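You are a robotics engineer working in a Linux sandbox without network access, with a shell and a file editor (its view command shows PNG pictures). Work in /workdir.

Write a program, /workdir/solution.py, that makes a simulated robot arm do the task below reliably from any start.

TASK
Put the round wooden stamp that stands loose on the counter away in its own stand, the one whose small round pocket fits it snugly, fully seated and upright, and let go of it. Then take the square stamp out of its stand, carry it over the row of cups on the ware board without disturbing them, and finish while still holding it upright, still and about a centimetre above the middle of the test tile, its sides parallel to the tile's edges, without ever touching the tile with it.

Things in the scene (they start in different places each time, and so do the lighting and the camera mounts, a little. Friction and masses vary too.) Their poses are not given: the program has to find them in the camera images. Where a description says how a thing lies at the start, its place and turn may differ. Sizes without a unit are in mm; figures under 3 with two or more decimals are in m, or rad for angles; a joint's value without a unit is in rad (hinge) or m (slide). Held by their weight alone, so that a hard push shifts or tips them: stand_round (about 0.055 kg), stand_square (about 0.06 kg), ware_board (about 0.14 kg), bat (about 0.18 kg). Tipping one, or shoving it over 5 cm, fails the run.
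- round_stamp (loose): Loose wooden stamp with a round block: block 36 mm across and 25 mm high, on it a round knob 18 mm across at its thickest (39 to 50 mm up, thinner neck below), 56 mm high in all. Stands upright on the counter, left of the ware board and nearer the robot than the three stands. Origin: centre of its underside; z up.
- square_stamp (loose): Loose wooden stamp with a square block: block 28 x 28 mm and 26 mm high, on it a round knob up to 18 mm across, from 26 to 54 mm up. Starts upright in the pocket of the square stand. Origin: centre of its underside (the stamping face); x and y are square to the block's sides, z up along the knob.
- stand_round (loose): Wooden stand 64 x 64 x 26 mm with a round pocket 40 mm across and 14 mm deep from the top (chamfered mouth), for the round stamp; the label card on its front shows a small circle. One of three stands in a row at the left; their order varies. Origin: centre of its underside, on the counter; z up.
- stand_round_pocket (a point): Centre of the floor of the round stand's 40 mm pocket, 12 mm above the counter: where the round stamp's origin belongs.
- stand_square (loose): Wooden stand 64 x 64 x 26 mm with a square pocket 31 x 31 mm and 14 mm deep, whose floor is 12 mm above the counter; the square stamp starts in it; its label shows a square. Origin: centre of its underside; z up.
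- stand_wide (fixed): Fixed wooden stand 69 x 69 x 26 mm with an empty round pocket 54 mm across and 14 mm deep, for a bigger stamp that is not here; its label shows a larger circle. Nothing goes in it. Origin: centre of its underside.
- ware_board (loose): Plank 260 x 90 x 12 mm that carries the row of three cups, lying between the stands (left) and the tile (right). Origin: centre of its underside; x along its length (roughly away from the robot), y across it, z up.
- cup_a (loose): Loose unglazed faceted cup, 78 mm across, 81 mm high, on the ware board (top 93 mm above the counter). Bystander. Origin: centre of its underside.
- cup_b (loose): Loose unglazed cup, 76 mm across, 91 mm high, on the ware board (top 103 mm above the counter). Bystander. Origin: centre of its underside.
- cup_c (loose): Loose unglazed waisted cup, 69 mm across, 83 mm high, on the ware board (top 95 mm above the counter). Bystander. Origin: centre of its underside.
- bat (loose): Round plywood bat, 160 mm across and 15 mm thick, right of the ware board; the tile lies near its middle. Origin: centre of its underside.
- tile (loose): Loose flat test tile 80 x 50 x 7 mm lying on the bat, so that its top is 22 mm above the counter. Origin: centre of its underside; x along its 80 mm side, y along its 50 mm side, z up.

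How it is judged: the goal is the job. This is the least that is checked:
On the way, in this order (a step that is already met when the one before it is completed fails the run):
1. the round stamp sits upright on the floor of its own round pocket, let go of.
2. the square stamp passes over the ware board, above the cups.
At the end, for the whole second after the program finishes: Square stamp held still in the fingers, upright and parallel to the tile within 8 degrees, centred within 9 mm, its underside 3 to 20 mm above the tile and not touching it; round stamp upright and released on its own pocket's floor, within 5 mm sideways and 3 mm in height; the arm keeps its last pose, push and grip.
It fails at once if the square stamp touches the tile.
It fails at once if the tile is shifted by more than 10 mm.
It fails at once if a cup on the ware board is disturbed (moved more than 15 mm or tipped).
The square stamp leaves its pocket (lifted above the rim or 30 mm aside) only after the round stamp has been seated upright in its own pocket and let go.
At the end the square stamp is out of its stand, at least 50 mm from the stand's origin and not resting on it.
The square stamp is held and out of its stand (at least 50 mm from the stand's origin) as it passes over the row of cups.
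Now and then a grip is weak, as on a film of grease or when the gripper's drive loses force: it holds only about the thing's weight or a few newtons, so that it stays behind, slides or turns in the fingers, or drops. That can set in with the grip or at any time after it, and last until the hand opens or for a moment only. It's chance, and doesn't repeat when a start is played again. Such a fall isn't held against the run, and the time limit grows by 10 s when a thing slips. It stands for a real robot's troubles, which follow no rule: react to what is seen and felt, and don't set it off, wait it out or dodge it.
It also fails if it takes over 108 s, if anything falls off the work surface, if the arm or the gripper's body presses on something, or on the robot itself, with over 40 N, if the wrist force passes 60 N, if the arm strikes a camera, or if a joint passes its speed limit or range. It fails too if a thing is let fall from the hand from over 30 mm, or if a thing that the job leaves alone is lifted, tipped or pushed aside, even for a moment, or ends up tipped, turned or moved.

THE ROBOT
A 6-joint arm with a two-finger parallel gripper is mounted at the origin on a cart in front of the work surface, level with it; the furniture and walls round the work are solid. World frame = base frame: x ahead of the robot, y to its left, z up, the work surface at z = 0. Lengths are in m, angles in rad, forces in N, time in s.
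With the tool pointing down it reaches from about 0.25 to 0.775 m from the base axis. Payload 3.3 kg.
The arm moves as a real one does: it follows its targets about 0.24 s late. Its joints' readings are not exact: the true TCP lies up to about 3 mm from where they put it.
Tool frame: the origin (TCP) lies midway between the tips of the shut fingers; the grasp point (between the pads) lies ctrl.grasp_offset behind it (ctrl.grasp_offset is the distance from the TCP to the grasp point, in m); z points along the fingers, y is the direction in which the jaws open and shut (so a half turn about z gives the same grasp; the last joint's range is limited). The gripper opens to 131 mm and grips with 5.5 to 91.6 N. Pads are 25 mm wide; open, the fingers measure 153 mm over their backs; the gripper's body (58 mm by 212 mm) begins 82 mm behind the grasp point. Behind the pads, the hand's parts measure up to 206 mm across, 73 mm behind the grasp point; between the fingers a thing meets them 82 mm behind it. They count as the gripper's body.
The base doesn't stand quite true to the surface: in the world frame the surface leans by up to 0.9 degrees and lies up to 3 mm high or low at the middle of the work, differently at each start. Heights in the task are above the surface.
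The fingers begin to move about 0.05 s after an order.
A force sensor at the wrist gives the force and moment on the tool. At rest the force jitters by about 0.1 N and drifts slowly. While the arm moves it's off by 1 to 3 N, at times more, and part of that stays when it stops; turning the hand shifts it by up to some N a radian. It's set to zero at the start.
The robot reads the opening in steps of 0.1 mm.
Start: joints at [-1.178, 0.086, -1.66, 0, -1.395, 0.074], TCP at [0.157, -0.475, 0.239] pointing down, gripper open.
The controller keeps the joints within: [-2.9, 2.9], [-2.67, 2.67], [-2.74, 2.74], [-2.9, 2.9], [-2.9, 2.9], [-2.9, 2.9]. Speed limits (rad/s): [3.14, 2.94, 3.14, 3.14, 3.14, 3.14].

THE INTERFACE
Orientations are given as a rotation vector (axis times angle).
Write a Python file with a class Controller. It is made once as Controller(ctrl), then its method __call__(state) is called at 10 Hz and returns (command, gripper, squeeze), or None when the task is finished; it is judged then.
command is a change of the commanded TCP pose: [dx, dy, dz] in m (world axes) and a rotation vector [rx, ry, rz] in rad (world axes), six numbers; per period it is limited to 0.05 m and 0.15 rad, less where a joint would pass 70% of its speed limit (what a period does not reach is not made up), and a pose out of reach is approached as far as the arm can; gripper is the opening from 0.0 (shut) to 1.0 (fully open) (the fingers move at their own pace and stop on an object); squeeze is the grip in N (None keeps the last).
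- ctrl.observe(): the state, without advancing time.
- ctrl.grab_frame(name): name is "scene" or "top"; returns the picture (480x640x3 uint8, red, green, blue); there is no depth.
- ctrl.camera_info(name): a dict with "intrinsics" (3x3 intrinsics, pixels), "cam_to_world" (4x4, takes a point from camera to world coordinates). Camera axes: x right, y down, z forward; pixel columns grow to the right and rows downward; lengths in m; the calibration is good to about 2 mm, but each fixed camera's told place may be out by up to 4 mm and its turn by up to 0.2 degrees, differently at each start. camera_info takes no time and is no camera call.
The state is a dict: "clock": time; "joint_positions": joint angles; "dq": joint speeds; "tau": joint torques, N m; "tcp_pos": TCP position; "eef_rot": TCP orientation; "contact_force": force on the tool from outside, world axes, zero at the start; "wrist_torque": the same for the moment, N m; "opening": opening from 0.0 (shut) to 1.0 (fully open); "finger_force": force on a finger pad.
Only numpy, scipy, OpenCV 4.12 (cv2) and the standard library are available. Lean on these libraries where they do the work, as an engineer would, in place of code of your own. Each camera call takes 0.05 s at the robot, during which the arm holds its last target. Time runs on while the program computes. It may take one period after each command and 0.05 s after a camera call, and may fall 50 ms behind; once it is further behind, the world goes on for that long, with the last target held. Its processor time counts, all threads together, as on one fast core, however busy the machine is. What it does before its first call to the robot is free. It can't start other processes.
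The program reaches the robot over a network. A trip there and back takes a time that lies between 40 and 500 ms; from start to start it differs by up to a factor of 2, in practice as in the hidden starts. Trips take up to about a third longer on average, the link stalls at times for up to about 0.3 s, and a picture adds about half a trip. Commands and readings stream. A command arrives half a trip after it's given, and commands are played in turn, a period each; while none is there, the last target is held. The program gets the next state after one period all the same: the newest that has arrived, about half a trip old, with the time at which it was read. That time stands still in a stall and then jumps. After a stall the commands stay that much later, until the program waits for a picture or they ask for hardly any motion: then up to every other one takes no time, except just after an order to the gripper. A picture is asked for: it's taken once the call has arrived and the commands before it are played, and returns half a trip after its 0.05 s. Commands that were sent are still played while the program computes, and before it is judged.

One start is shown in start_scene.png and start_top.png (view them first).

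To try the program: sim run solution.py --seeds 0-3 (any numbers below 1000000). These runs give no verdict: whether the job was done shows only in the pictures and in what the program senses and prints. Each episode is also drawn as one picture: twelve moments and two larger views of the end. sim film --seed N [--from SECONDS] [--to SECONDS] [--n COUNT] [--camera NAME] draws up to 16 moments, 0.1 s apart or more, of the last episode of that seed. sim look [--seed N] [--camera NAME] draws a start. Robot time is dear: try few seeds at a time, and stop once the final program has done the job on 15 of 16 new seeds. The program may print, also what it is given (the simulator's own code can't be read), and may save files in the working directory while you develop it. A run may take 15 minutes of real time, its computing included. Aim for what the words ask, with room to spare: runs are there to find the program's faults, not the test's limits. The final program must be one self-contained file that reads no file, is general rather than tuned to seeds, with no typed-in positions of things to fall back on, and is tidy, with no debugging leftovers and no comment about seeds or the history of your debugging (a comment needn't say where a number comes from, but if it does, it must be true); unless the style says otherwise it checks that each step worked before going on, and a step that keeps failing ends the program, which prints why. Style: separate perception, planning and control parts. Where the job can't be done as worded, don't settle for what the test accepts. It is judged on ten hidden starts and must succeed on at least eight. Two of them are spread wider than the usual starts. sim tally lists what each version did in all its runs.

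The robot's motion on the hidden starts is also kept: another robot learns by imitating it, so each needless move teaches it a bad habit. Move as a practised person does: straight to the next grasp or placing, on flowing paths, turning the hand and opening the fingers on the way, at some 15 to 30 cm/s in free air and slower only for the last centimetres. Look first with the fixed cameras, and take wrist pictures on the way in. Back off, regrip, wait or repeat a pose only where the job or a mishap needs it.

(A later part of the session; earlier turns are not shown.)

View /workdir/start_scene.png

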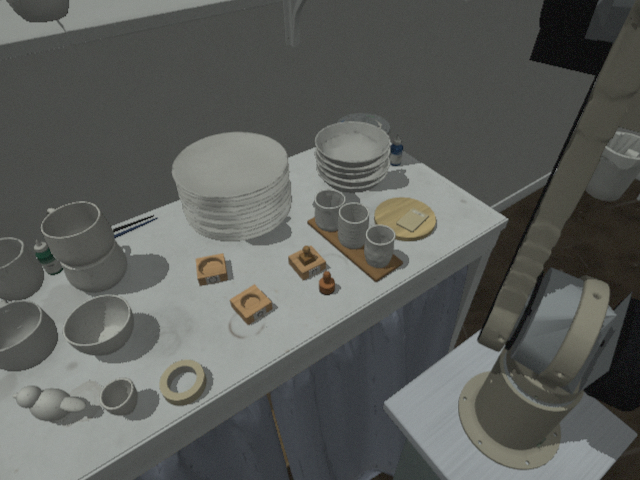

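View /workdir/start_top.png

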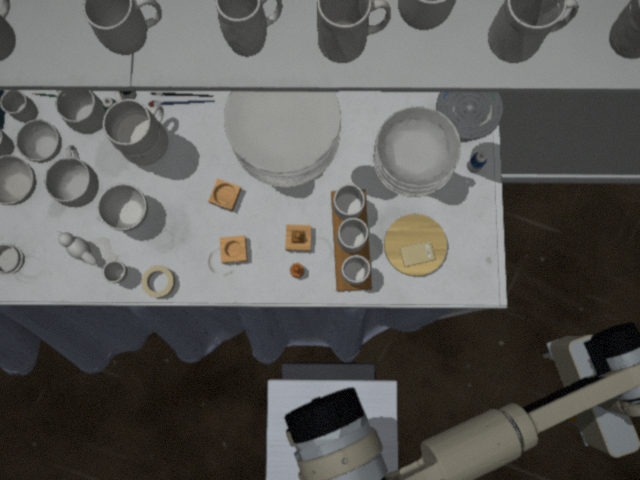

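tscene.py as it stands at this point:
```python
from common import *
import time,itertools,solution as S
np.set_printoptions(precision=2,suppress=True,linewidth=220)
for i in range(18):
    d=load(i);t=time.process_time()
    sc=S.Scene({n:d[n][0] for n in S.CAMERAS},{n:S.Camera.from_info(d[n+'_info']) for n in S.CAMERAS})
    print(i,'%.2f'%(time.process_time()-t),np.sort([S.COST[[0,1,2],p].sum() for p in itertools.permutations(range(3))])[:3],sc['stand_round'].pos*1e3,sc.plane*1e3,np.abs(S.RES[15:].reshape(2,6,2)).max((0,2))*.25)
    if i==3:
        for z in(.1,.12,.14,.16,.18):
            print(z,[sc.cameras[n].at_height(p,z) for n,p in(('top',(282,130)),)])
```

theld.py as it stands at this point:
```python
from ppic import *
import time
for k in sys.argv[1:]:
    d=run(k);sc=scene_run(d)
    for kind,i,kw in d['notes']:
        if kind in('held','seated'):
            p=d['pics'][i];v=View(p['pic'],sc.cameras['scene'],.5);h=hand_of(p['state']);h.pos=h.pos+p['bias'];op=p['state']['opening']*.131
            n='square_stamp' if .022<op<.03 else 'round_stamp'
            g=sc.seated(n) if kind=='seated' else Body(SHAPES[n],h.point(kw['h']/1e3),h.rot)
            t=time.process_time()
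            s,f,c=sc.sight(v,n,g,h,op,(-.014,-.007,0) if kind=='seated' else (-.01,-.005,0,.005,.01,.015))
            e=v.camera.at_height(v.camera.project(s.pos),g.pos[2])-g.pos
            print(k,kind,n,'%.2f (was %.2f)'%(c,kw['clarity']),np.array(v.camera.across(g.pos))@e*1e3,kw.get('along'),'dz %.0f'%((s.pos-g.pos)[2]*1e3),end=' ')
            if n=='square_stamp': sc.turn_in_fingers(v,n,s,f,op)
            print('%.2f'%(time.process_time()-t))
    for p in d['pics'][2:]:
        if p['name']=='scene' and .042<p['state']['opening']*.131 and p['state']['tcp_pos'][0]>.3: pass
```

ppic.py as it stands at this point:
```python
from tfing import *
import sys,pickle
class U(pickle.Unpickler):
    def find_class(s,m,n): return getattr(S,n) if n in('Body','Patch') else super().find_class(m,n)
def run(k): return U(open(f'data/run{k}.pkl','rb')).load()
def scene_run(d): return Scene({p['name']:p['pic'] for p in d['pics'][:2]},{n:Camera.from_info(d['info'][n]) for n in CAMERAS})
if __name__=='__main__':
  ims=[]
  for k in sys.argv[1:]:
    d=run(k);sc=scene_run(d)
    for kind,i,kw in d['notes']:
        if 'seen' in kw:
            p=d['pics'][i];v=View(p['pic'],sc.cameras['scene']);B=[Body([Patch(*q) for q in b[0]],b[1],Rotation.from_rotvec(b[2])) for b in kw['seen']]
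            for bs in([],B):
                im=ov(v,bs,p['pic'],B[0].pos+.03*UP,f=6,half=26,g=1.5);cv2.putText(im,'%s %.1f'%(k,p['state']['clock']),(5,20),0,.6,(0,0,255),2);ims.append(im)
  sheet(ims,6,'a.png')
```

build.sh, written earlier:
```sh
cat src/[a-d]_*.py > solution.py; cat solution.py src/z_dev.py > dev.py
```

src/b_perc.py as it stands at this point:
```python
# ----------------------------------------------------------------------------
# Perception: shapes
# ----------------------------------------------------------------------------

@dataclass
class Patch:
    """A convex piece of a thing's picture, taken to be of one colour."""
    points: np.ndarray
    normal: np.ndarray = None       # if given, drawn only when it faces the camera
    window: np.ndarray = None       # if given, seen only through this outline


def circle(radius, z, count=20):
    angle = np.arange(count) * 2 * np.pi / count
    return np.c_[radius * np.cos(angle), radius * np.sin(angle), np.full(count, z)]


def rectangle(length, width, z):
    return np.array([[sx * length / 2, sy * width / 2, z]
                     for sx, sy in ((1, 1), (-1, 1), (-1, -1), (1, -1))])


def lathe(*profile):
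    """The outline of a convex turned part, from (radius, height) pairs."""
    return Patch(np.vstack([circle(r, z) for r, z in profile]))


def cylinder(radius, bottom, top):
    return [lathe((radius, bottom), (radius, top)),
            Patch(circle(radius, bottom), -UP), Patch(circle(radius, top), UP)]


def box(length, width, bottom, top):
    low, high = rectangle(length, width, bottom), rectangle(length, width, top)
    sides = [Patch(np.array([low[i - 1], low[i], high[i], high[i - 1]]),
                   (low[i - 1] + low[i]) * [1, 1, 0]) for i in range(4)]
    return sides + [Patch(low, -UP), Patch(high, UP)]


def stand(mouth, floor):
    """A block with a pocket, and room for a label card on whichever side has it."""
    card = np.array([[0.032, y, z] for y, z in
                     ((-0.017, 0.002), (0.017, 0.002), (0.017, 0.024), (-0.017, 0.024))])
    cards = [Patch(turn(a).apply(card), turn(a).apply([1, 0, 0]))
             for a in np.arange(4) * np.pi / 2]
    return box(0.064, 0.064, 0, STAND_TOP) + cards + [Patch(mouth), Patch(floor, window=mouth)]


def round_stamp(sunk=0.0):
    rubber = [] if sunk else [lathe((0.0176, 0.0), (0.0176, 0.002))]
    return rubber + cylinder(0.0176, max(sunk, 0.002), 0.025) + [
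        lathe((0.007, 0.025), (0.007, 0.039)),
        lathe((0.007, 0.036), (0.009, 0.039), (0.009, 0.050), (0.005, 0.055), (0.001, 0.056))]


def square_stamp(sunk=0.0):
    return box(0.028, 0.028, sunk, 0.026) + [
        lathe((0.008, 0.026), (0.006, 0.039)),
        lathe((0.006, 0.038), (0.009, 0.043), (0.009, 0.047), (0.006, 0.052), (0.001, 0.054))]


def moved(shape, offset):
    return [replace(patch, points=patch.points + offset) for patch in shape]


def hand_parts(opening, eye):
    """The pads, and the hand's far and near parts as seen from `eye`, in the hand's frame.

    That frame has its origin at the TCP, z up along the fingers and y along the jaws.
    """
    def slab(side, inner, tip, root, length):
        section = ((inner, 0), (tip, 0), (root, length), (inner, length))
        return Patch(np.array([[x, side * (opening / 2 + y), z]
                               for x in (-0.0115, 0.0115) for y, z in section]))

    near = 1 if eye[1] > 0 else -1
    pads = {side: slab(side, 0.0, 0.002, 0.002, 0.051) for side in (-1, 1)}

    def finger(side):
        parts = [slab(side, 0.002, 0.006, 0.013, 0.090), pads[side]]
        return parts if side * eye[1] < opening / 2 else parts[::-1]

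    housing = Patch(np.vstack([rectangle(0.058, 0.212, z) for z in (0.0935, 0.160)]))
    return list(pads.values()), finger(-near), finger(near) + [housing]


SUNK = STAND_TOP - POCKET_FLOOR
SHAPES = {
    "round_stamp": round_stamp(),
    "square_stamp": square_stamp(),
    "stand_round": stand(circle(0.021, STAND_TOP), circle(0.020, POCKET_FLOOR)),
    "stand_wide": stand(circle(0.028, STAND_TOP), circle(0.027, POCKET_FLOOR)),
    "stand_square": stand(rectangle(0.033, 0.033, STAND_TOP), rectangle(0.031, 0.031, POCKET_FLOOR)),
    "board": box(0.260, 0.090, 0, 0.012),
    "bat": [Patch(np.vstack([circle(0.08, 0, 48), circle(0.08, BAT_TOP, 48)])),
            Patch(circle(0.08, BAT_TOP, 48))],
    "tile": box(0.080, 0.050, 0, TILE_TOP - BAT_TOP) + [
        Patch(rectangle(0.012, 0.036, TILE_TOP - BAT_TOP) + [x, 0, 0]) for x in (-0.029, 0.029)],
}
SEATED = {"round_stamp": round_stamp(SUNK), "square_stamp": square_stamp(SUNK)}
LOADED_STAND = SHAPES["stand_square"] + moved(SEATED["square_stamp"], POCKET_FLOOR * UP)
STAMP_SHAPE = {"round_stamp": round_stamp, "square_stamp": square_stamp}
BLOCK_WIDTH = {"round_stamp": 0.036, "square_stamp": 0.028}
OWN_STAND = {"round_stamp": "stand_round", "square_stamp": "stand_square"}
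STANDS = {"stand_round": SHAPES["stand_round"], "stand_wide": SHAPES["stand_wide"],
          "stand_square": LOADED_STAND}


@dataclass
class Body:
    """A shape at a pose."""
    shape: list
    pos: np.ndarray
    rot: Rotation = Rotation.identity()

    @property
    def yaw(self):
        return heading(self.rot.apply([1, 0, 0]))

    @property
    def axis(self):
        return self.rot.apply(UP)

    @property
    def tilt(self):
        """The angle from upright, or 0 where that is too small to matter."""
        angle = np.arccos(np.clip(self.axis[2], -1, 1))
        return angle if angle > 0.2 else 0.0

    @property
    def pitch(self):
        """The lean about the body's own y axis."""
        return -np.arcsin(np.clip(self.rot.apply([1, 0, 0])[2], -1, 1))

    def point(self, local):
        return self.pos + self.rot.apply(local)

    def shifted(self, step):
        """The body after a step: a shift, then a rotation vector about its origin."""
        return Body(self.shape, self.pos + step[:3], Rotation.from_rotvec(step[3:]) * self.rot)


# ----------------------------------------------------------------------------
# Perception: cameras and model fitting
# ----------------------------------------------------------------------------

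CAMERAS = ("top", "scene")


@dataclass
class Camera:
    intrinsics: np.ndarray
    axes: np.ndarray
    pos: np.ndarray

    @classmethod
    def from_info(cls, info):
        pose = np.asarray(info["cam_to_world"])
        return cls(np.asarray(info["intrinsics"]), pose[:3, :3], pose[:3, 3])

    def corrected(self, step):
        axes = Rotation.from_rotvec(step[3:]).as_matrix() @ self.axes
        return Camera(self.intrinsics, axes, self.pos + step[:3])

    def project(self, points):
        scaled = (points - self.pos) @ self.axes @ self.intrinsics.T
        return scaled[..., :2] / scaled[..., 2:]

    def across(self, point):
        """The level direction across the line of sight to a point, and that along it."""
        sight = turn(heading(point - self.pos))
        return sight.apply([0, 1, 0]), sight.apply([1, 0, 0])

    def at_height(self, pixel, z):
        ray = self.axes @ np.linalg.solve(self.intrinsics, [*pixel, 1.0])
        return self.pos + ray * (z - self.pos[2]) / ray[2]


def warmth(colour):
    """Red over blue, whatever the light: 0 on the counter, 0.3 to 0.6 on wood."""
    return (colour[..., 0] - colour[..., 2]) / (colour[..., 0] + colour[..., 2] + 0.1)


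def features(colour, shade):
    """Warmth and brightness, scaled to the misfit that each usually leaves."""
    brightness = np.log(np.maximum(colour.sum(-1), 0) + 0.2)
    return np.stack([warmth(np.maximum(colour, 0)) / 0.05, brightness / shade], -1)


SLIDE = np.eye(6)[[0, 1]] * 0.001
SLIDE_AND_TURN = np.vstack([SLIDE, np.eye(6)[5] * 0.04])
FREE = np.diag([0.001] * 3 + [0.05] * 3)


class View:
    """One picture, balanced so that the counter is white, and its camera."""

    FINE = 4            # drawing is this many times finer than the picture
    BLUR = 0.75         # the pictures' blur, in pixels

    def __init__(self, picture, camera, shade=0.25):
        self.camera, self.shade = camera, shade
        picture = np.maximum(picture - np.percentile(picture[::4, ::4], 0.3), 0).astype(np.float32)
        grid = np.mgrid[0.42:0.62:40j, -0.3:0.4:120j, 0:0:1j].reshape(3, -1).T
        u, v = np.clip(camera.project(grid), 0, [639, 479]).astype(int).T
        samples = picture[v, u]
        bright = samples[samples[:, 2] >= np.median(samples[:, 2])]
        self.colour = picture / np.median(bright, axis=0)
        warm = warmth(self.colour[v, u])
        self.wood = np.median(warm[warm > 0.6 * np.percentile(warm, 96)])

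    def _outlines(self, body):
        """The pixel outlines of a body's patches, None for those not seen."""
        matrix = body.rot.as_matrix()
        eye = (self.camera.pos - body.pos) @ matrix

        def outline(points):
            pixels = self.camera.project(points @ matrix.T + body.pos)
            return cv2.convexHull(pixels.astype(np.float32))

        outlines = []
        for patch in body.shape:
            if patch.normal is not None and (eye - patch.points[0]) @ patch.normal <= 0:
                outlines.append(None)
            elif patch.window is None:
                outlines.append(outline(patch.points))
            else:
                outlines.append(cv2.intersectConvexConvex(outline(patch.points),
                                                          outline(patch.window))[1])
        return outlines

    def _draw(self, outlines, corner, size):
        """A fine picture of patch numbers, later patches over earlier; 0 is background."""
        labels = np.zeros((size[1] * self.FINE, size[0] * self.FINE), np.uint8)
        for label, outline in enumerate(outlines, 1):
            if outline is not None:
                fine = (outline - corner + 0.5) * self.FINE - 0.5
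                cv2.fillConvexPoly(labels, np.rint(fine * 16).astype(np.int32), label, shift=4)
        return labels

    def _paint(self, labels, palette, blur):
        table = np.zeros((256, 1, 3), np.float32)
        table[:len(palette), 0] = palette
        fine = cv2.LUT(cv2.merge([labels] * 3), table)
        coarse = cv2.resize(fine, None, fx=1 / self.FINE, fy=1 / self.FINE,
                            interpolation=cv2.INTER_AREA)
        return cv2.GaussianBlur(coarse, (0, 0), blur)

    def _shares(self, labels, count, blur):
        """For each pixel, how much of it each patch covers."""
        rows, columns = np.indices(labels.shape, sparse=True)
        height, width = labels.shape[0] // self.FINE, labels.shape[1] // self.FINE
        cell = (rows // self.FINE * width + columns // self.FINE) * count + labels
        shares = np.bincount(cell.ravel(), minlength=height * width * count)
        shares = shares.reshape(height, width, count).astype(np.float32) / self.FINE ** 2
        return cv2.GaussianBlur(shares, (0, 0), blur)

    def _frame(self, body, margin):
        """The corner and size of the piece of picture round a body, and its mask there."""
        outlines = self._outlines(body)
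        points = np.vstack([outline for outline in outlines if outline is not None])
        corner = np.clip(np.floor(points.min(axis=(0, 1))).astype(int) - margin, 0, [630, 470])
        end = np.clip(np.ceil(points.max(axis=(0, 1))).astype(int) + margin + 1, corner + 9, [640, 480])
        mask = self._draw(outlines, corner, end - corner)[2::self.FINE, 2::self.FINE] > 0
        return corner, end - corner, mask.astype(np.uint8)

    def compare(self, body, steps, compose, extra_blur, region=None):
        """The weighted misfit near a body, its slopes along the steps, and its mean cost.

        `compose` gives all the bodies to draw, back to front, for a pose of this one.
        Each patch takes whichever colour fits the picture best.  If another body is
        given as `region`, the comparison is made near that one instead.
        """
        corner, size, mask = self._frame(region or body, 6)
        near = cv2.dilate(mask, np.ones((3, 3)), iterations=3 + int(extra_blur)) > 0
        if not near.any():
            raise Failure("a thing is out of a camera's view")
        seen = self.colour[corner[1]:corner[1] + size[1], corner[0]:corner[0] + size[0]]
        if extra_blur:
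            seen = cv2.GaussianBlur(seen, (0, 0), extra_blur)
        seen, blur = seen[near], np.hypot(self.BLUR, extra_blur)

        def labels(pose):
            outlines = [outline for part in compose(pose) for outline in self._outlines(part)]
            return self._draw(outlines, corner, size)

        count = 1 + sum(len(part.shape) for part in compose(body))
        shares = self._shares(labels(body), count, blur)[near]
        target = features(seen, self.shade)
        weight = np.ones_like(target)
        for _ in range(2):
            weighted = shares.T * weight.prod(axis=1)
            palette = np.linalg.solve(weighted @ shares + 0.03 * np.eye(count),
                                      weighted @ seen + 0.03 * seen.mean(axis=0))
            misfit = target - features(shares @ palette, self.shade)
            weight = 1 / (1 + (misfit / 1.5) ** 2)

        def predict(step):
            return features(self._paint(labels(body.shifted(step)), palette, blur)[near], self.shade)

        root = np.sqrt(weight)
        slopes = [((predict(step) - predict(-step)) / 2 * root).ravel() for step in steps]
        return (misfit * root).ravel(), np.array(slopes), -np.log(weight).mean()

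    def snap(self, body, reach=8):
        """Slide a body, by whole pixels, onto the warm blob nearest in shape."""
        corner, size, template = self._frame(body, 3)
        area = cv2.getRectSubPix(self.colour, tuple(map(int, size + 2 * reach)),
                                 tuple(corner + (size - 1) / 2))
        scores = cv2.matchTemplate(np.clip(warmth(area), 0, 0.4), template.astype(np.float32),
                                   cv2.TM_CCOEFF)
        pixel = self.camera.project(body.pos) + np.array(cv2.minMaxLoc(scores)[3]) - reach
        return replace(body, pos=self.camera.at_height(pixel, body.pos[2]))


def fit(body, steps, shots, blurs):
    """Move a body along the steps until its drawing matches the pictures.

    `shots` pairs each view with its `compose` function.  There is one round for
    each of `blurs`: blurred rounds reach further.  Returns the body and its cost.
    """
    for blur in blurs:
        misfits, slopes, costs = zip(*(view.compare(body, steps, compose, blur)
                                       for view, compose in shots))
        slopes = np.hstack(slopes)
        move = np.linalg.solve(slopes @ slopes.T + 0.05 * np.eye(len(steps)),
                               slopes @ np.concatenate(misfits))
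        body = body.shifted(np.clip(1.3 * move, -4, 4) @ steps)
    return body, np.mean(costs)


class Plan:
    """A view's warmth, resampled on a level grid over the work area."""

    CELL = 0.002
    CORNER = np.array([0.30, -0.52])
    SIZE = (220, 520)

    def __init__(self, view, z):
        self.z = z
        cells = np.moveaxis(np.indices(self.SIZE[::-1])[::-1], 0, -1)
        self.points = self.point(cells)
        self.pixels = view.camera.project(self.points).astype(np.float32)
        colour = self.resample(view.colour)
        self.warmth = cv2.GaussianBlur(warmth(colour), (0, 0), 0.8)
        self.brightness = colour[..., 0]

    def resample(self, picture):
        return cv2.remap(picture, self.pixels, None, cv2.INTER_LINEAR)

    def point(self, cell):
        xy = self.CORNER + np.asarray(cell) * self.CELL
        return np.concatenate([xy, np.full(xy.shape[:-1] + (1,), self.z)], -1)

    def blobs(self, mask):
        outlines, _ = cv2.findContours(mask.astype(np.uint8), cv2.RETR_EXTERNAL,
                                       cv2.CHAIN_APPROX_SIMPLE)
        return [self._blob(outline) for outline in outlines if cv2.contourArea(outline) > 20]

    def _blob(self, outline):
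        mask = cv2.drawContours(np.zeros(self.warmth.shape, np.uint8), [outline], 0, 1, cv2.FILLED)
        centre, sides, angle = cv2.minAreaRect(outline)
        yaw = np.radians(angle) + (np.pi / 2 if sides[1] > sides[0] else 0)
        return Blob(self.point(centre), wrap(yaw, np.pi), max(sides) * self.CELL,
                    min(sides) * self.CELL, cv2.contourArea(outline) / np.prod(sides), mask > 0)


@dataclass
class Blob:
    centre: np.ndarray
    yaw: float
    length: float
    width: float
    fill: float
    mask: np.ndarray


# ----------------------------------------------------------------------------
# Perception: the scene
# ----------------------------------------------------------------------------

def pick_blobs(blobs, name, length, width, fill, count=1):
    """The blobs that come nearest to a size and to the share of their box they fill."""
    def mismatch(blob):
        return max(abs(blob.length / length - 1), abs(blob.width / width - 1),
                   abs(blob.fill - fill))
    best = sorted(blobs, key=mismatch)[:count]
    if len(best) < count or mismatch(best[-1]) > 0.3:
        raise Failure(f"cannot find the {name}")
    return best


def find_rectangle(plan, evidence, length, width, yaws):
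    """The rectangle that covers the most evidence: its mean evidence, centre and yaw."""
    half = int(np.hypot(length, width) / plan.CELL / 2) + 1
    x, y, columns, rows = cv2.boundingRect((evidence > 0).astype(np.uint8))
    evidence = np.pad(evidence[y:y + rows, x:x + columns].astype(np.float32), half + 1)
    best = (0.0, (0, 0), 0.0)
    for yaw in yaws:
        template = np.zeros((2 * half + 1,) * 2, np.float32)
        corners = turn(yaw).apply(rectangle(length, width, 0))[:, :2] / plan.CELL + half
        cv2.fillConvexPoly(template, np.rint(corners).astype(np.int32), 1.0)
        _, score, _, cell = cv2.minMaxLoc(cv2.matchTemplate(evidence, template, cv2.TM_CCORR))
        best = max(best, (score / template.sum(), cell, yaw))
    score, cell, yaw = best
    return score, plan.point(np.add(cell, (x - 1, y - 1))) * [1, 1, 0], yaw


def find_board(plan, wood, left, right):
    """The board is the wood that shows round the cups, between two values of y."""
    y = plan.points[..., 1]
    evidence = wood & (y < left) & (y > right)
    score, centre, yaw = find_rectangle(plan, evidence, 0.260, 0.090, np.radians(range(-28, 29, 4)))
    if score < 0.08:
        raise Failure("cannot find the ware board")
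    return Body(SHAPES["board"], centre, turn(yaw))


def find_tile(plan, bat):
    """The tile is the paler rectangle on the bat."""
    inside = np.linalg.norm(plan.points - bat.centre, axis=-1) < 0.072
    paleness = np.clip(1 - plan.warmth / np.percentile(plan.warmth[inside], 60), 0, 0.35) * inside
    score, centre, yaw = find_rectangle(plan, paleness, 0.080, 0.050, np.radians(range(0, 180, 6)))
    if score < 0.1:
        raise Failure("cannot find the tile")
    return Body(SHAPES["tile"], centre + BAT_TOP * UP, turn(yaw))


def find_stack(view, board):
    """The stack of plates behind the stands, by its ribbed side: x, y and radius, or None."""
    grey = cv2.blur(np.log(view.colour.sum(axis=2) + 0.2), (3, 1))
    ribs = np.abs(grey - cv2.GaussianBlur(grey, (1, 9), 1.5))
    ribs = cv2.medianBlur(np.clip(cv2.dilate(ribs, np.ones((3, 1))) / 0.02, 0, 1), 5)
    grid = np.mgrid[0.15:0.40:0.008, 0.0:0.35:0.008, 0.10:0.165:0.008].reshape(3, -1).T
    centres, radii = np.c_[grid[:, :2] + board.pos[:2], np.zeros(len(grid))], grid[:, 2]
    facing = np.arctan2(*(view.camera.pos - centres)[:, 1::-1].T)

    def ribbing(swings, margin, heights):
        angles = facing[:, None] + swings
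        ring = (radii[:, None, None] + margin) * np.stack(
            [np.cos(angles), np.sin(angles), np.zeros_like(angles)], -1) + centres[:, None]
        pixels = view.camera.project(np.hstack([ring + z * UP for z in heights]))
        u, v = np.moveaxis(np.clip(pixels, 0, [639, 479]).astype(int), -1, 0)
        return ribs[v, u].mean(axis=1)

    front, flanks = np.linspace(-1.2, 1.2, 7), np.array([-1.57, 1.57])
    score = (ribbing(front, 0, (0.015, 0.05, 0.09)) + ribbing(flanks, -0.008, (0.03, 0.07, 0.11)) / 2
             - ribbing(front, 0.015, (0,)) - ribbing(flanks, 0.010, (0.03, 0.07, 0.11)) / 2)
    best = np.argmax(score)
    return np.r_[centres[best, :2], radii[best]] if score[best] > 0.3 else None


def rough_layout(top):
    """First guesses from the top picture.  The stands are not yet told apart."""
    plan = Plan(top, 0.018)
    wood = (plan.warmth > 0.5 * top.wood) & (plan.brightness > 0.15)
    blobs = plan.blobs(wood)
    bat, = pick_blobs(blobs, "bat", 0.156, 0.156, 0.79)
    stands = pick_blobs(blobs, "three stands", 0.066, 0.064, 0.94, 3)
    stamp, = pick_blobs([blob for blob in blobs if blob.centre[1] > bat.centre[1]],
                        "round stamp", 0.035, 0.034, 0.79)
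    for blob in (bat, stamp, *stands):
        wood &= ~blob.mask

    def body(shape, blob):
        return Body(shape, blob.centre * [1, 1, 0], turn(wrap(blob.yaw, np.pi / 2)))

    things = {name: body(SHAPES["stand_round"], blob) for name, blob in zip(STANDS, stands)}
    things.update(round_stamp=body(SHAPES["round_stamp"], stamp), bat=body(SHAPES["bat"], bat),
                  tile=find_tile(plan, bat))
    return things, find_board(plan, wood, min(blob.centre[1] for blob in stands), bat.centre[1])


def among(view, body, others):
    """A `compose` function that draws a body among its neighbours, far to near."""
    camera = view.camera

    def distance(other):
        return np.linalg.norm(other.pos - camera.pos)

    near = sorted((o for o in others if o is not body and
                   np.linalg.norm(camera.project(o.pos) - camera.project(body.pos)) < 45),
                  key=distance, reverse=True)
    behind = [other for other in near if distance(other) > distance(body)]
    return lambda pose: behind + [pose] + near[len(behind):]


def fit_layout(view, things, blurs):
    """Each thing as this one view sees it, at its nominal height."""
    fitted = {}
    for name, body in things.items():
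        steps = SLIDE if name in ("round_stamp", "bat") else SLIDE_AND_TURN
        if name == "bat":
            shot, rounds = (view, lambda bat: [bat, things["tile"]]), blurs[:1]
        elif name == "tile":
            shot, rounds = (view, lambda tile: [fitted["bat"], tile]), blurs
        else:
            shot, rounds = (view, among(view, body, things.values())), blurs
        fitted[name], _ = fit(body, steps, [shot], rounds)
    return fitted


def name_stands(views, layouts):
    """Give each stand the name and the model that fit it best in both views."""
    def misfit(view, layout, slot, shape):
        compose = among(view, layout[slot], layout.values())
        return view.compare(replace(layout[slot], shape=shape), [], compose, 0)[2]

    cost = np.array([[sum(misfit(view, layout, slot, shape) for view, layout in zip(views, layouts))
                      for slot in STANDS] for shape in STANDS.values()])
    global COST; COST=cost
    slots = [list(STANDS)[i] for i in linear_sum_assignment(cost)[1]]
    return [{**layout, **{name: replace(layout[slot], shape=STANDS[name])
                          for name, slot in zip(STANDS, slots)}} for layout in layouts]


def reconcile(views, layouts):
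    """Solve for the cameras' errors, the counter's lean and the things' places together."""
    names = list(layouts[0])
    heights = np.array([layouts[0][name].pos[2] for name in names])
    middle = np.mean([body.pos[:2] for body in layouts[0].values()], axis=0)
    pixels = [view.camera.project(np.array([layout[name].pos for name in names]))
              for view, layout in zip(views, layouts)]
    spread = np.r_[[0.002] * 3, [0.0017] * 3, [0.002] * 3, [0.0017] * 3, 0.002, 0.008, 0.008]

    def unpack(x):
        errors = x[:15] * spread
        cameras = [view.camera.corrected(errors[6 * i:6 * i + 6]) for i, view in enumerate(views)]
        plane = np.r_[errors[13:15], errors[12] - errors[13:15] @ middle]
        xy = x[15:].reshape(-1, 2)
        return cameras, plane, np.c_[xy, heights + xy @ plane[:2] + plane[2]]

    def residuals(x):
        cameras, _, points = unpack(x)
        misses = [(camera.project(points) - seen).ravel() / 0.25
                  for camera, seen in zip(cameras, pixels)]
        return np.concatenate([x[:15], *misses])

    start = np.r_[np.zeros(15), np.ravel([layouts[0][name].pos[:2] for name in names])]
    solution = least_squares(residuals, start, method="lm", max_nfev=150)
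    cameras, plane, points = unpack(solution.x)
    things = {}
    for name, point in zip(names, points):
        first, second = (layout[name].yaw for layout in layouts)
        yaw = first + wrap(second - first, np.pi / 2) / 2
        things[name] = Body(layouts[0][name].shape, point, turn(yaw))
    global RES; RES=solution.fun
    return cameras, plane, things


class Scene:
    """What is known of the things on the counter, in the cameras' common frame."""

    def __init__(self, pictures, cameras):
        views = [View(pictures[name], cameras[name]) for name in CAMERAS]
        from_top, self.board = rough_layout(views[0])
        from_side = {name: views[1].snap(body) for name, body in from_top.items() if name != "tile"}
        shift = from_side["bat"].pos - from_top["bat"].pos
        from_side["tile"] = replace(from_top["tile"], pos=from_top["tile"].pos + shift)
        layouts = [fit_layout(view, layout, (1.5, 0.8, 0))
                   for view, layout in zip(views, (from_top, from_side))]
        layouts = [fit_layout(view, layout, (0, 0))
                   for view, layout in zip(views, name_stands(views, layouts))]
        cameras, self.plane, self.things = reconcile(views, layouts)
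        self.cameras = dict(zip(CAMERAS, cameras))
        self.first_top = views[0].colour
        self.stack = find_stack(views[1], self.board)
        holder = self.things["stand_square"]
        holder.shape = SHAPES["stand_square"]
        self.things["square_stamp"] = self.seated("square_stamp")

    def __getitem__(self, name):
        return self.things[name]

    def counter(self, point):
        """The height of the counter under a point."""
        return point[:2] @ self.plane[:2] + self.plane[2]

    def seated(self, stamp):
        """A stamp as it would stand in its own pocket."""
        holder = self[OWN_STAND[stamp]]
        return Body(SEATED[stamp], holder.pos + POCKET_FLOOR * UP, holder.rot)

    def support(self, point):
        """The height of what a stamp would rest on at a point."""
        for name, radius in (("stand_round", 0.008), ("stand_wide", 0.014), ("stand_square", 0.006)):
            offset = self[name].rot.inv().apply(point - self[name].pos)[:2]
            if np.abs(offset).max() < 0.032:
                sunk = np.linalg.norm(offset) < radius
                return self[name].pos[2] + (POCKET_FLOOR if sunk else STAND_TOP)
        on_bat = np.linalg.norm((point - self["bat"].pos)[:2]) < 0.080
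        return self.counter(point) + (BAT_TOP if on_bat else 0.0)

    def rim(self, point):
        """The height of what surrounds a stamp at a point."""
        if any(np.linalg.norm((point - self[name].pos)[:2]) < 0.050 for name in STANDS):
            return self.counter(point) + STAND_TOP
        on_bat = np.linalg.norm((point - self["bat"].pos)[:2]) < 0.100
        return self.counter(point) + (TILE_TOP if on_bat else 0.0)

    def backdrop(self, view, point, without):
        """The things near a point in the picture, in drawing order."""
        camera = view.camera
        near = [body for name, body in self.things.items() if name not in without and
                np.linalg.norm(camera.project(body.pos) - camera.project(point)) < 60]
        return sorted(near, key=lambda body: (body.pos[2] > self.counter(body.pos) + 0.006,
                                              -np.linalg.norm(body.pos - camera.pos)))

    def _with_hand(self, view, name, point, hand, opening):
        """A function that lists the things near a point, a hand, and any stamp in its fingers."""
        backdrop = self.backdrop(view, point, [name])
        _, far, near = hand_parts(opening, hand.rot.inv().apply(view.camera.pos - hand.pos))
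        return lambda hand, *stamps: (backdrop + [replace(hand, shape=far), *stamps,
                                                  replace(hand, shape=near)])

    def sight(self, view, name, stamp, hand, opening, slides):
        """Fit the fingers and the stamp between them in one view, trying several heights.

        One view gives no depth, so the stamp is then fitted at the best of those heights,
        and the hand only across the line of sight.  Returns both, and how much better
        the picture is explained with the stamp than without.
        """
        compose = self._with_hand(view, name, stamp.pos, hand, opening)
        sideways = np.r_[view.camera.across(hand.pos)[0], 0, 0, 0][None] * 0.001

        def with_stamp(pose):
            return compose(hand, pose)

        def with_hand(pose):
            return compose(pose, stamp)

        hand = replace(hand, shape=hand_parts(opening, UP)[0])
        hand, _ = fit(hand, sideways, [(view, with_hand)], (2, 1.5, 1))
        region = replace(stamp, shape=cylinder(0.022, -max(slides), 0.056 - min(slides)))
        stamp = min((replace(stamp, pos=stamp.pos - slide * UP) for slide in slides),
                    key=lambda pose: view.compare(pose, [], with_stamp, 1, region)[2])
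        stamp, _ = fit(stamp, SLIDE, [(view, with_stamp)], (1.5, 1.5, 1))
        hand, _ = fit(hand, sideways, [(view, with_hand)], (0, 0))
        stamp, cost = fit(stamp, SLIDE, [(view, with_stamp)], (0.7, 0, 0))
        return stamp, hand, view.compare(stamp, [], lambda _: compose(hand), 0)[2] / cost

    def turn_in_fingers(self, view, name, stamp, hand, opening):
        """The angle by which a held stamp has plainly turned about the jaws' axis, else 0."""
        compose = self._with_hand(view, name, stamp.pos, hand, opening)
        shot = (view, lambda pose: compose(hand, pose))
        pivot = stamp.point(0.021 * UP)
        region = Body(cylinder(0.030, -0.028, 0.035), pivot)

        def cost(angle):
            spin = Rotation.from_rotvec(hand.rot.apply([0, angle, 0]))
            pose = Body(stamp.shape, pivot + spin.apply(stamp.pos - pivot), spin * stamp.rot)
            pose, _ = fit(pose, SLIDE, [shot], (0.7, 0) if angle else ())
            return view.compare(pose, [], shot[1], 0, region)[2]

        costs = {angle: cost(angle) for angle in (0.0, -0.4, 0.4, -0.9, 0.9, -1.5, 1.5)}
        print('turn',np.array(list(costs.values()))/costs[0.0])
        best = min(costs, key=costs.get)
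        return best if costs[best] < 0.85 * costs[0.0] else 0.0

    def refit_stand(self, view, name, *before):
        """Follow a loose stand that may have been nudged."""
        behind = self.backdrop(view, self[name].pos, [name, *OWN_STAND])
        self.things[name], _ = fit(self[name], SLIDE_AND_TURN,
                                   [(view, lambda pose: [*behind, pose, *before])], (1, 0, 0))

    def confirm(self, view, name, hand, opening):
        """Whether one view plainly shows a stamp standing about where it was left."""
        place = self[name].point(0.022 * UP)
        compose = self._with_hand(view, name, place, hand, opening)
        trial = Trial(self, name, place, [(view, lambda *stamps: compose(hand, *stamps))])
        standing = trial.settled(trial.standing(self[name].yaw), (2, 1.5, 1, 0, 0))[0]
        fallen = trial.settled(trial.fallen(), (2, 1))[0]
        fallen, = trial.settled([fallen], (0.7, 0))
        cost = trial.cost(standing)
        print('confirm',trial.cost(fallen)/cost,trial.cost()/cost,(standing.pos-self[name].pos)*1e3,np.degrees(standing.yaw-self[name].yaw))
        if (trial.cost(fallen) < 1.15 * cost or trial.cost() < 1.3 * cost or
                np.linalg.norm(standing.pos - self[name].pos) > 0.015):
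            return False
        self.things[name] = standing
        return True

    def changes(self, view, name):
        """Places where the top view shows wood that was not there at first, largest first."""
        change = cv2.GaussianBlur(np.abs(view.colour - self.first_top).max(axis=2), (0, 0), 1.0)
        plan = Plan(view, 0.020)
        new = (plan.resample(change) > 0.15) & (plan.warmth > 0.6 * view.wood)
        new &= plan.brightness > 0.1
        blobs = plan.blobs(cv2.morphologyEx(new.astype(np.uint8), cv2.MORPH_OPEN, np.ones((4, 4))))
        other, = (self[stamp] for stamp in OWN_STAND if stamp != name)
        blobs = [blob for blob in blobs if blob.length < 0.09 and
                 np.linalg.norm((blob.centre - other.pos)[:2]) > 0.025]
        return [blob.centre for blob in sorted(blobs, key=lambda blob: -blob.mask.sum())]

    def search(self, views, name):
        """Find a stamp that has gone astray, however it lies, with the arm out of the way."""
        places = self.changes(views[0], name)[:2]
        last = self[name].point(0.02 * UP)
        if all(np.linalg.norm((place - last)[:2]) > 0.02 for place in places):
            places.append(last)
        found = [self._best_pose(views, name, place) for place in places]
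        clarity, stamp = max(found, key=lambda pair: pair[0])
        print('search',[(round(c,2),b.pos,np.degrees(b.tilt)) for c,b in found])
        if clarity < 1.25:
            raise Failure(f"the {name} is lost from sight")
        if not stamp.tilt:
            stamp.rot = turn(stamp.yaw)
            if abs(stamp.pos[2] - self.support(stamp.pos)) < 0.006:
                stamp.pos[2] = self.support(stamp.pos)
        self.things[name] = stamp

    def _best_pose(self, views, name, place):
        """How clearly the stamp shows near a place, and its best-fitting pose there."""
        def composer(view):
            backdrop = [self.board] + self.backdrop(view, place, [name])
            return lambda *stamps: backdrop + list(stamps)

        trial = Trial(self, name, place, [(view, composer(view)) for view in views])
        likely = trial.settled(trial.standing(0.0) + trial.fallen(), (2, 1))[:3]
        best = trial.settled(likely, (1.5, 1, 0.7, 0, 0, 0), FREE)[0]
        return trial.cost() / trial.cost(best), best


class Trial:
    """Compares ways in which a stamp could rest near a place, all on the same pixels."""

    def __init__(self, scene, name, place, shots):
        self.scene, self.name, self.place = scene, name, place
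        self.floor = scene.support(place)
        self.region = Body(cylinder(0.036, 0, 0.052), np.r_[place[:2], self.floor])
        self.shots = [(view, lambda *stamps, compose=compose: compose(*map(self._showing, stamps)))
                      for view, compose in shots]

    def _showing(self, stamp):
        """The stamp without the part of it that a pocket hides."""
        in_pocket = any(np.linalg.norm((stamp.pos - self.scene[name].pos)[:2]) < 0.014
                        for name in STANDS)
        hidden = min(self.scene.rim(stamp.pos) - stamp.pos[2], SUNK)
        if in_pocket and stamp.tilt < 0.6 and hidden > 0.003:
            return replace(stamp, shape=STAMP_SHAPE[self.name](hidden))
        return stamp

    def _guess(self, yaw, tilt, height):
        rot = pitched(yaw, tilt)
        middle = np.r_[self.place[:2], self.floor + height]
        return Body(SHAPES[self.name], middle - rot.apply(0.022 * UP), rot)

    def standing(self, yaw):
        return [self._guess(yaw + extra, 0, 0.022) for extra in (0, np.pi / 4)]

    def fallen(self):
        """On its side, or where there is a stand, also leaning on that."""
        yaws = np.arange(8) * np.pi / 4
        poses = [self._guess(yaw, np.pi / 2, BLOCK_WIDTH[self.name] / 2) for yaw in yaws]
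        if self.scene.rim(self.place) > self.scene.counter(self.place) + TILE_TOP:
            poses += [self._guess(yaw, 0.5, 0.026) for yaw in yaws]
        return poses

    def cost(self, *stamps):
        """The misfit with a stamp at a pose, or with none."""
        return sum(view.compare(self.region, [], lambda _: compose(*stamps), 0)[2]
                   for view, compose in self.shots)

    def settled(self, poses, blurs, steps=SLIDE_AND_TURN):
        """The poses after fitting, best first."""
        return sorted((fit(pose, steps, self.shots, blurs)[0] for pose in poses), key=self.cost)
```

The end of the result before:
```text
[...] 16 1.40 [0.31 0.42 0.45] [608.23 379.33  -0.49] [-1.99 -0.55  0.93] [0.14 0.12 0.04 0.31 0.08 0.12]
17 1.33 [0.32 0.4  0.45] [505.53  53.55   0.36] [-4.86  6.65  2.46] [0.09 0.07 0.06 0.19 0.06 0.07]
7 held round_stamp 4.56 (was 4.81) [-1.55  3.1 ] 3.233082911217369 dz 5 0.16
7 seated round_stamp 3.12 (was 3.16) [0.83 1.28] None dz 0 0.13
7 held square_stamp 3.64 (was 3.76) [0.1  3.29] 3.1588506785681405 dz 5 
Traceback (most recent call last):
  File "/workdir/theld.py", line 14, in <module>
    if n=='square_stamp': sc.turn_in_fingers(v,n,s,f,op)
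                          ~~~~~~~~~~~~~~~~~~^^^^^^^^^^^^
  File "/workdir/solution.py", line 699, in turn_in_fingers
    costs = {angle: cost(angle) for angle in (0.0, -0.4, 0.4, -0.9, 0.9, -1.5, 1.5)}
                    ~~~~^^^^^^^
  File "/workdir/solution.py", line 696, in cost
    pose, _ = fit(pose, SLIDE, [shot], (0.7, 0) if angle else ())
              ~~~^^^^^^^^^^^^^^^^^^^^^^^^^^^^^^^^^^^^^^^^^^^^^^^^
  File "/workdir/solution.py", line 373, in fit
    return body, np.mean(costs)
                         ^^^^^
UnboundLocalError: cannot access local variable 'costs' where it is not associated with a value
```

```bash
cd /workdir; sed -i 's/picture = np.maximum(picture - np.percentile(picture\[::4, ::4\], 0.3), 0).astype(np.float32)/picture = picture.astype(np.float32)/; s/\[shot\], (0.7, 0) if angle else ())/[shot], (0.7, 0))/' src/b_perc.py; sh build.sh; OMP_NUM_THREADS=1 python3 tscene.py | grep -v array | awk '{print $2,$(NF-2),$(NF-1)}' | tr '\n' ';';echo; OMP_NUM_THREADS=1 python3 theld.py 7 8 9 10 11 12 13 14 15
```

```text
1.44 0.22 0.1;0.97 0.32 0.03;0.93 0.01 0.1;1.20 0.11 0.15;1.04 0.1 0.14;1.37 0.04 0.1;1.09 0.23 0.09;0.87 0.14 0.02;1.19 0.15 0.1;1.13 0.17 0.1;1.22 0.21 0.1;1.25 0.16 0.1;1.24 0.15 0.09;1.29 0.02 0.12;1.32 0.24 0.15;1.58 0.18 0.22;1.31 0.07 0.1;1.15 0.2 0.03;
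7 held round_stamp 4.68 (was 4.81) [-1.52  3.07] 3.233082911217369 dz 5 0.26
7 seated round_stamp 3.23 (was 3.16) [0.84 1.17] None dz 0 0.21
7 held square_stamp 3.75 (was 3.76) [0.03 3.36] 3.1588506785681405 dz 5 turn [1.   1.19 1.04 1.57 1.1  1.29 1.18]
0.37
8 held round_stamp 3.91 (was 3.93) [-2.62  0.41] 0.4377227192496735 dz 0 0.29
8 seated round_stamp 3.27 (was 3.22) [2.06 0.37] None dz 0 0.25
8 held square_stamp 6.36 (was 6.45) [2.87 1.  ] 0.8716909685392374 dz 5 turn [1.   1.48 1.19 2.59 1.71 1.79 1.22]
0.33
9 held round_stamp 6.06 (was 6.06) [-0.47  8.04] 8.040588601352443 dz 5 0.25
9 seated round_stamp 3.47 (was 3.43) [-0.26 -0.31] None dz 0 0.14
9 held square_stamp 3.31 (was 3.31) [-1.9  -0.09] -0.08676050544471568 dz 0 turn [1.   1.13 1.16 1.48 1.23 1.2  1.15]
0.23
10 held round_stamp 4.23 (was 4.13) [-1.36  0.82] 0.7766151426653477 dz 0 0.19
10 seated round_stamp 3.01 (was 3.16) [1.09 1.59] None dz 0 0.16
10 held square_stamp 6.29 (was 6.44) [-1.82  4.76] 4.566158401470513 dz 5 turn [1.   1.27 1.34 2.25 1.57 1.43 1.42]
0.38
11 held round_stamp 3.01 (was 3.04) [-5.5  -0.65] -0.6270739742384381 dz 0 0.26
11 seated round_stamp 2.82 (was 2.67) [0.78 1.39] None dz 0 0.17
11 held square_stamp 3.79 (was 3.79) [-3.33 -0.92] -1.0988998189289312 dz 0 turn [1.   1.16 1.1  1.48 1.16 1.32 1.24]
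0.30
12 held round_stamp 3.30 (was 3.33) [-2.57  0.47] 0.4662407347256245 dz 0 0.18
12 seated round_stamp 3.44 (was 3.16) [1.73 1.13] None dz 0 0.15
12 held square_stamp 3.49 (was 3.47) [ 0.38 -1.75] -1.7685107759176646 dz 0 turn [1.   1.25 1.19 1.56 1.18 1.37 1.21]
0.37
13 held round_stamp 3.81 (was 3.79) [-1.    2.09] 2.0866899007341257 dz 0 0.17
13 seated round_stamp 3.11 (was 3.15) [0.57 0.04] None dz 0 0.14
13 held square_stamp 3.79 (was 3.68) [-0.51  3.69] 3.798273016912474 dz 0 turn [1.   1.23 1.19 1.63 1.3  1.3  1.34]
0.33
14 held round_stamp 1.80 (was 1.80) [-0.96  1.93] 1.9263884402252076 dz 0 0.31
14 seated round_stamp 1.34 (was 1.32) [0.36 0.03] None dz 0 0.25
14 held square_stamp 5.34 (was 5.34) [ 2.26 -5.04] -5.042219834355875 dz -5 turn [1.   1.31 1.21 1.43 1.04 1.48 1.24]
0.38
15 held round_stamp 3.62 (was 3.62) [-4.45  0.56] 0.560242125192161 dz 0 0.19
15 held round_stamp 3.89 (was 3.89) [-1.86 -2.17] -2.1691073157418748 dz 0 0.19
15 held round_stamp 3.49 (was 3.49) [ 2.23 -1.89] -1.8938630033600978 dz 0 0.17
15 seated round_stamp 3.04 (was 3.08) [0.5  1.07] None dz 0 0.22
```

```bash
cd /workdir; python3 - <<'E'
s=open('src/b_perc.py').read()
s=s.replace('''    rot: Rotation = Rotation.identity()
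''','''    rot: Rotation = Rotation.identity()
    plain: bool = False             # if set, all its patches are taken to share one colour
''').replace("return Body(self.shape, self.pos + step[:3], Rotation.from_rotvec(step[3:]) * self.rot)","return replace(self, pos=self.pos + step[:3], rot=Rotation.from_rotvec(step[3:]) * self.rot)")
a=s.index("    def _draw(");b=s.index("    def _paint")
s=s[:a]+'''    def _draw(self, bodies, corner, size):
        """A fine picture of patch numbers, later patches over earlier; 0 is background."""
        labels = np.zeros((size[1] * self.FINE, size[0] * self.FINE), np.uint8)
        first = 1
        for body in bodies:
            for i, outline in enumerate(self._outlines(body)):
                if outline is not None:
                    fine = (outline - corner + 0.5) * self.FINE - 0.5
                    cv2.fillConvexPoly(labels, np.rint(fine * 16).astype(np.int32),
                                       first + (0 if body.plain else i), shift=4)
            first += len(body.shape)
        return labels

'''+s[b:]
s=s.replace('''        outlines = self._outlines(body)
        points = np.vstack([outline for outline in outlines if outline is not None])''','''        points = np.vstack([outline for outline in self._outlines(body) if outline is not None])''').replace("self._draw(outlines, corner, end - corner)","self._draw([body], corner, end - corner)")
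s=s.replace('''        def labels(pose):
            outlines = [outline for part in compose(pose) for outline in self._outlines(part)]
            return self._draw(outlines, corner, size)

        count = 1 + sum(len(part.shape) for part in compose(body))
        shares = self._shares(labels(body), count, blur)[near]''','''        bodies = compose(body)
        count = 1 + sum(len(part.shape) for part in bodies)
        shares = self._shares(self._draw(bodies, corner, size), count, blur)[near]''')
s=s.replace('''            return features(self._paint(labels(body.shifted(step)), palette, blur)[near], self.shade)''','''            labels = self._draw(compose(body.shifted(step)), corner, size)
            return features(self._paint(labels, palette, blur)[near], self.shade)''')
s=s.replace("spin * stamp.rot)\n","spin * stamp.rot, True)\n").replace("middle - rot.apply(0.022 * UP), rot)","middle - rot.apply(0.022 * UP), rot, True)")
s=s.replace("self.things[name] = standing","self.things[name] = replace(standing, plain=False)").replace('''                stamp.pos[2] = self.support(stamp.pos)
        self.things[name] = stamp''','''                stamp.pos[2] = self.support(stamp.pos)
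        self.things[name] = replace(stamp, plain=False)''')
open('src/b_perc.py','w').write(s)
E
sh build.sh; OMP_NUM_THREADS=1 python3 theld.py 7 8 9 10 11 12 13 14 | grep square | sed 's/held.*turn//'
cat > tconf.py <<'E'
from ppic import *
import time
# (run, picture clock, stamp, expected xy)
for k in (8,14,15):
    d=run(k);sc=scene_run(d);used={i for kind,i,kw in d['notes'] if kind in('held','seated')}
    tseat=[d['pics'][i]['state']['clock'] for kind,i,kw in d['notes'] if kind=='seated'][0]
    for i,p in enumerate(d['pics']):
        if i<2 or i in used or p['name']=='top': continue
        st=p['state'];h=hand_of(st);h.pos=h.pos+p['bias'];n='round_stamp' if st['clock']<tseat else 'square_stamp'
        if n=='square_stamp': sc.things['round_stamp']=sc.seated('round_stamp')
        t=time.process_time();print(k,'%.1f'%st['clock'],n,end=' ')
        if h.pos[0]>.3:
            sc.things[n]=Body(SHAPES[n],np.r_[h.pos[:2],sc.counter(h.pos)],turn(h.yaw))
            for sh in (.5,1.5): 
                sc.things[n]=Body(SHAPES[n],np.r_[h.pos[:2],sc.counter(h.pos)],turn(h.yaw))
                print(sc.confirm(View(p['pic'],sc.cameras['scene'],sh),n,h,st['opening']*.131))
        else:
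            keep=sc[n]
            for sh in(.25,.5,1.5):
                sc.things[n]=keep;sc.search([View(q['pic'],sc.cameras[q['name']],sh) for q in d['pics'][i-1:i+1]],n);print('   ',sc[n].pos*1e3,sc[n].axis,np.degrees(sc[n].yaw))
        print('   t',time.process_time()-t)
E
OMP_NUM_THREADS=1 python3 tconf.py
```

```text
7  [1.   1.18 1.03 1.6  1.1  1.28 1.18]
8  [1.   1.38 1.25 2.18 1.66 1.9  1.27]
9  [1.   1.06 1.09 1.41 1.13 1.12 1.14]
10  [1.   1.2  1.19 1.96 1.33 1.37 1.31]
11  [1.   1.13 1.07 1.36 1.09 1.23 1.19]
12  [1.   1.22 1.09 1.47 1.08 1.33 1.17]
13  [1.   1.22 1.17 1.57 1.28 1.31 1.35]
14  [1.   0.69 1.12 0.74 1.09 0.71 0.75]
8 13.9 round_stamp confirm 1.176291767181491 3.6387974529377725 [ 1.76 -2.03  0.  ] 31.187024626638436
True
confirm 1.247095680087011 4.161493164921242 [ 2.14 -2.15  0.  ] 66.38340217698422
True
   t 1.639619992
14 14.9 round_stamp confirm 1.1033368942328392 1.752831190863762 [ 0.23 14.85 -0.  ] 50.342235332283295
False
confirm 1.1304365304089214 1.8171795259261576 [ 0.92 14.59 -0.  ] 61.835144240863805
False
   t 0.8456008199999996
14 20.6 round_stamp search [(np.float64(3.86), array([0.5 , 0.17, 0.02]), np.float64(102.30612408060665)), (np.float64(2.31), array([ 0.49,  0.19, -0.  ]), np.float64(15.503680438336774))]
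    [495.19 173.48  17.95] [-0.53  0.82 -0.21] -127.57109596263321
search [(np.float64(3.57), array([0.49, 0.17, 0.02]), np.float64(97.14975228426162)), (np.float64(3.6), array([0.49, 0.17, 0.02]), np.float64(101.17068997163767))]
    [494.26 173.81  18.25] [-0.54  0.82 -0.19] -124.31829837939925
search [(np.float64(3.47), array([0.49, 0.18, 0.02]), np.float64(94.09193830636512)), (np.float64(3.19), array([0.49, 0.17, 0.02]), np.float64(103.62264959132179))]
    [494.44 175.13  16.66] [-0.58  0.81 -0.07] -109.40892099367072
   t 10.993371984
14 36.5 round_stamp search [(np.float64(7.57), array([0.47, 0.18, 0.  ]), np.float64(0.0))]
    [471.71 177.27   0.04] [0. 0. 1.] 38.10958494439174
search [(np.float64(7.48), array([0.47, 0.18, 0.  ]), np.float64(0.0))]
    [471.9  177.31   0.04] [0. 0. 1.] 39.5018804566754
search [(np.float64(6.71), array([0.47, 0.18, 0.  ]), np.float64(0.0))]
    [471.54 177.44   0.03] [0. 0. 1.] -2.7546046412737053
   t 4.706538836
14 58.6 square_stamp confirm 0.6286625385033652 2.0191585509294967 [-9.21  9.25 -0.  ] 14.673509324422161
False
confirm 0.4571249279949273 2.346255880306496 [-8.37  8.41 -0.  ] 14.618991427006124
False
   t 1.800218668000003
15 14.2 round_stamp confirm 1.071319548251552 1.2132420313409649 [ 10.82 -15.73   0.  ] -10.154817931261418
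False
confirm 1.005767644096465 1.048195581256622 [  9.55 -16.54   0.  ] 48.63495577572739
False
   t 1.2903720639999996
15 19.8 round_stamp search [(np.float64(2.23), array([0.43, 0.18, 0.02]), np.float64(106.79862085222977)), (np.float64(1.62), array([0.43, 0.16, 0.  ]), np.float64(21.26754039012855))]
    [429.33 178.59  22.99] [ 0.   -0.96 -0.29] 140.24872660392057
search [(np.float64(2.13), array([0.43, 0.18, 0.02]), np.float64(104.96985117813296)), (np.float64(1.56), array([0.43, 0.16, 0.  ]), np.float64(21.29790035964633))]
    [430.45 177.46  21.98] [-0.02 -0.97 -0.26] 107.17690568753112
search [(np.float64(2.04), array([0.43, 0.18, 0.02]), np.float64(98.26338428924073)), (np.float64(1.58), array([0.44, 0.16, 0.  ]), np.float64(24.54516843604273))]
    [431.75 175.97  19.04] [-0.08 -0.99 -0.14] 135.56236398751994
   t 11.223345907000002
15 35.5 round_stamp search [(np.float64(5.81), array([0.43, 0.16, 0.  ]), np.float64(0.0))]
    [431.26 162.05   1.11] [0. 0. 1.] -41.23226524939596
search [(np.float64(7.03), array([0.43, 0.16, 0.  ]), np.float64(0.0))]
    [431.44 161.87   1.1 ] [0. 0. 1.] 4.839318682862733
search [(np.float64(7.77), array([0.43, 0.16, 0.  ]), np.float64(0.0))]
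    [431.39 161.88   1.1 ] [0. 0. 1.] 11.949109388045354
   t 5.917294325
15 49.7 round_stamp confirm 1.0052525707841715 3.971256214043899 [ 2.18  5.6  -0.  ] -1.6777352553272276
False
confirm 1.0079825773019657 4.5512232769060175 [ 2.74  5.3  -0.  ] 0.6702134074859284
False
   t 1.2446773659999977
15 72.8 square_stamp confirm 1.3117877415022978 1.5400317811916369 [  9.21 -13.91   0.  ] 16.68929566956914
False
confirm 1.3764032097214134 1.5735190594633945 [  9.39 -13.91   0.  ] 23.52265382203802
False
   t 1.1609159439999956
15 78.8 square_stamp search [(np.float64(3.86), array([0.4 , 0.31, 0.01]), np.float64(86.56090007230328)), (np.float64(0.89), array([0.51, 0.33, 0.01]), np.float64(40.625655285602114)), (np.float64(2.49), array([ 0.41,  0.3 , -0.  ]), np.float64(17.379362116746965))]
    [403.33 313.37  13.15] [ 0.34 -0.94  0.06] 5.567843121945197
search [(np.float64(4.18), array([0.4 , 0.31, 0.01]), np.float64(86.7809187259372)), (np.float64(0.98), array([0.51, 0.35, 0.02]), np.float64(91.33804490647843)), (np.float64(2.66), array([ 0.41,  0.3 , -0.  ]), np.float64(17.53812127156013))]
    [403.65 313.37  13.66] [ 0.33 -0.94  0.06] 5.0689215676114685
search [(np.float64(4.32), array([0.4 , 0.31, 0.01]), np.float64(86.25905361525258)), (np.float64(1.08), array([0.5 , 0.35, 0.02]), np.float64(94.28466912070174)), (np.float64(2.64), array([0.41, 0.3 , 0.  ]), np.float64(17.802643548115004))]
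    [403.92 313.44  13.41] [ 0.33 -0.94  0.07] 3.24200381742034
   t 25.350468418
```

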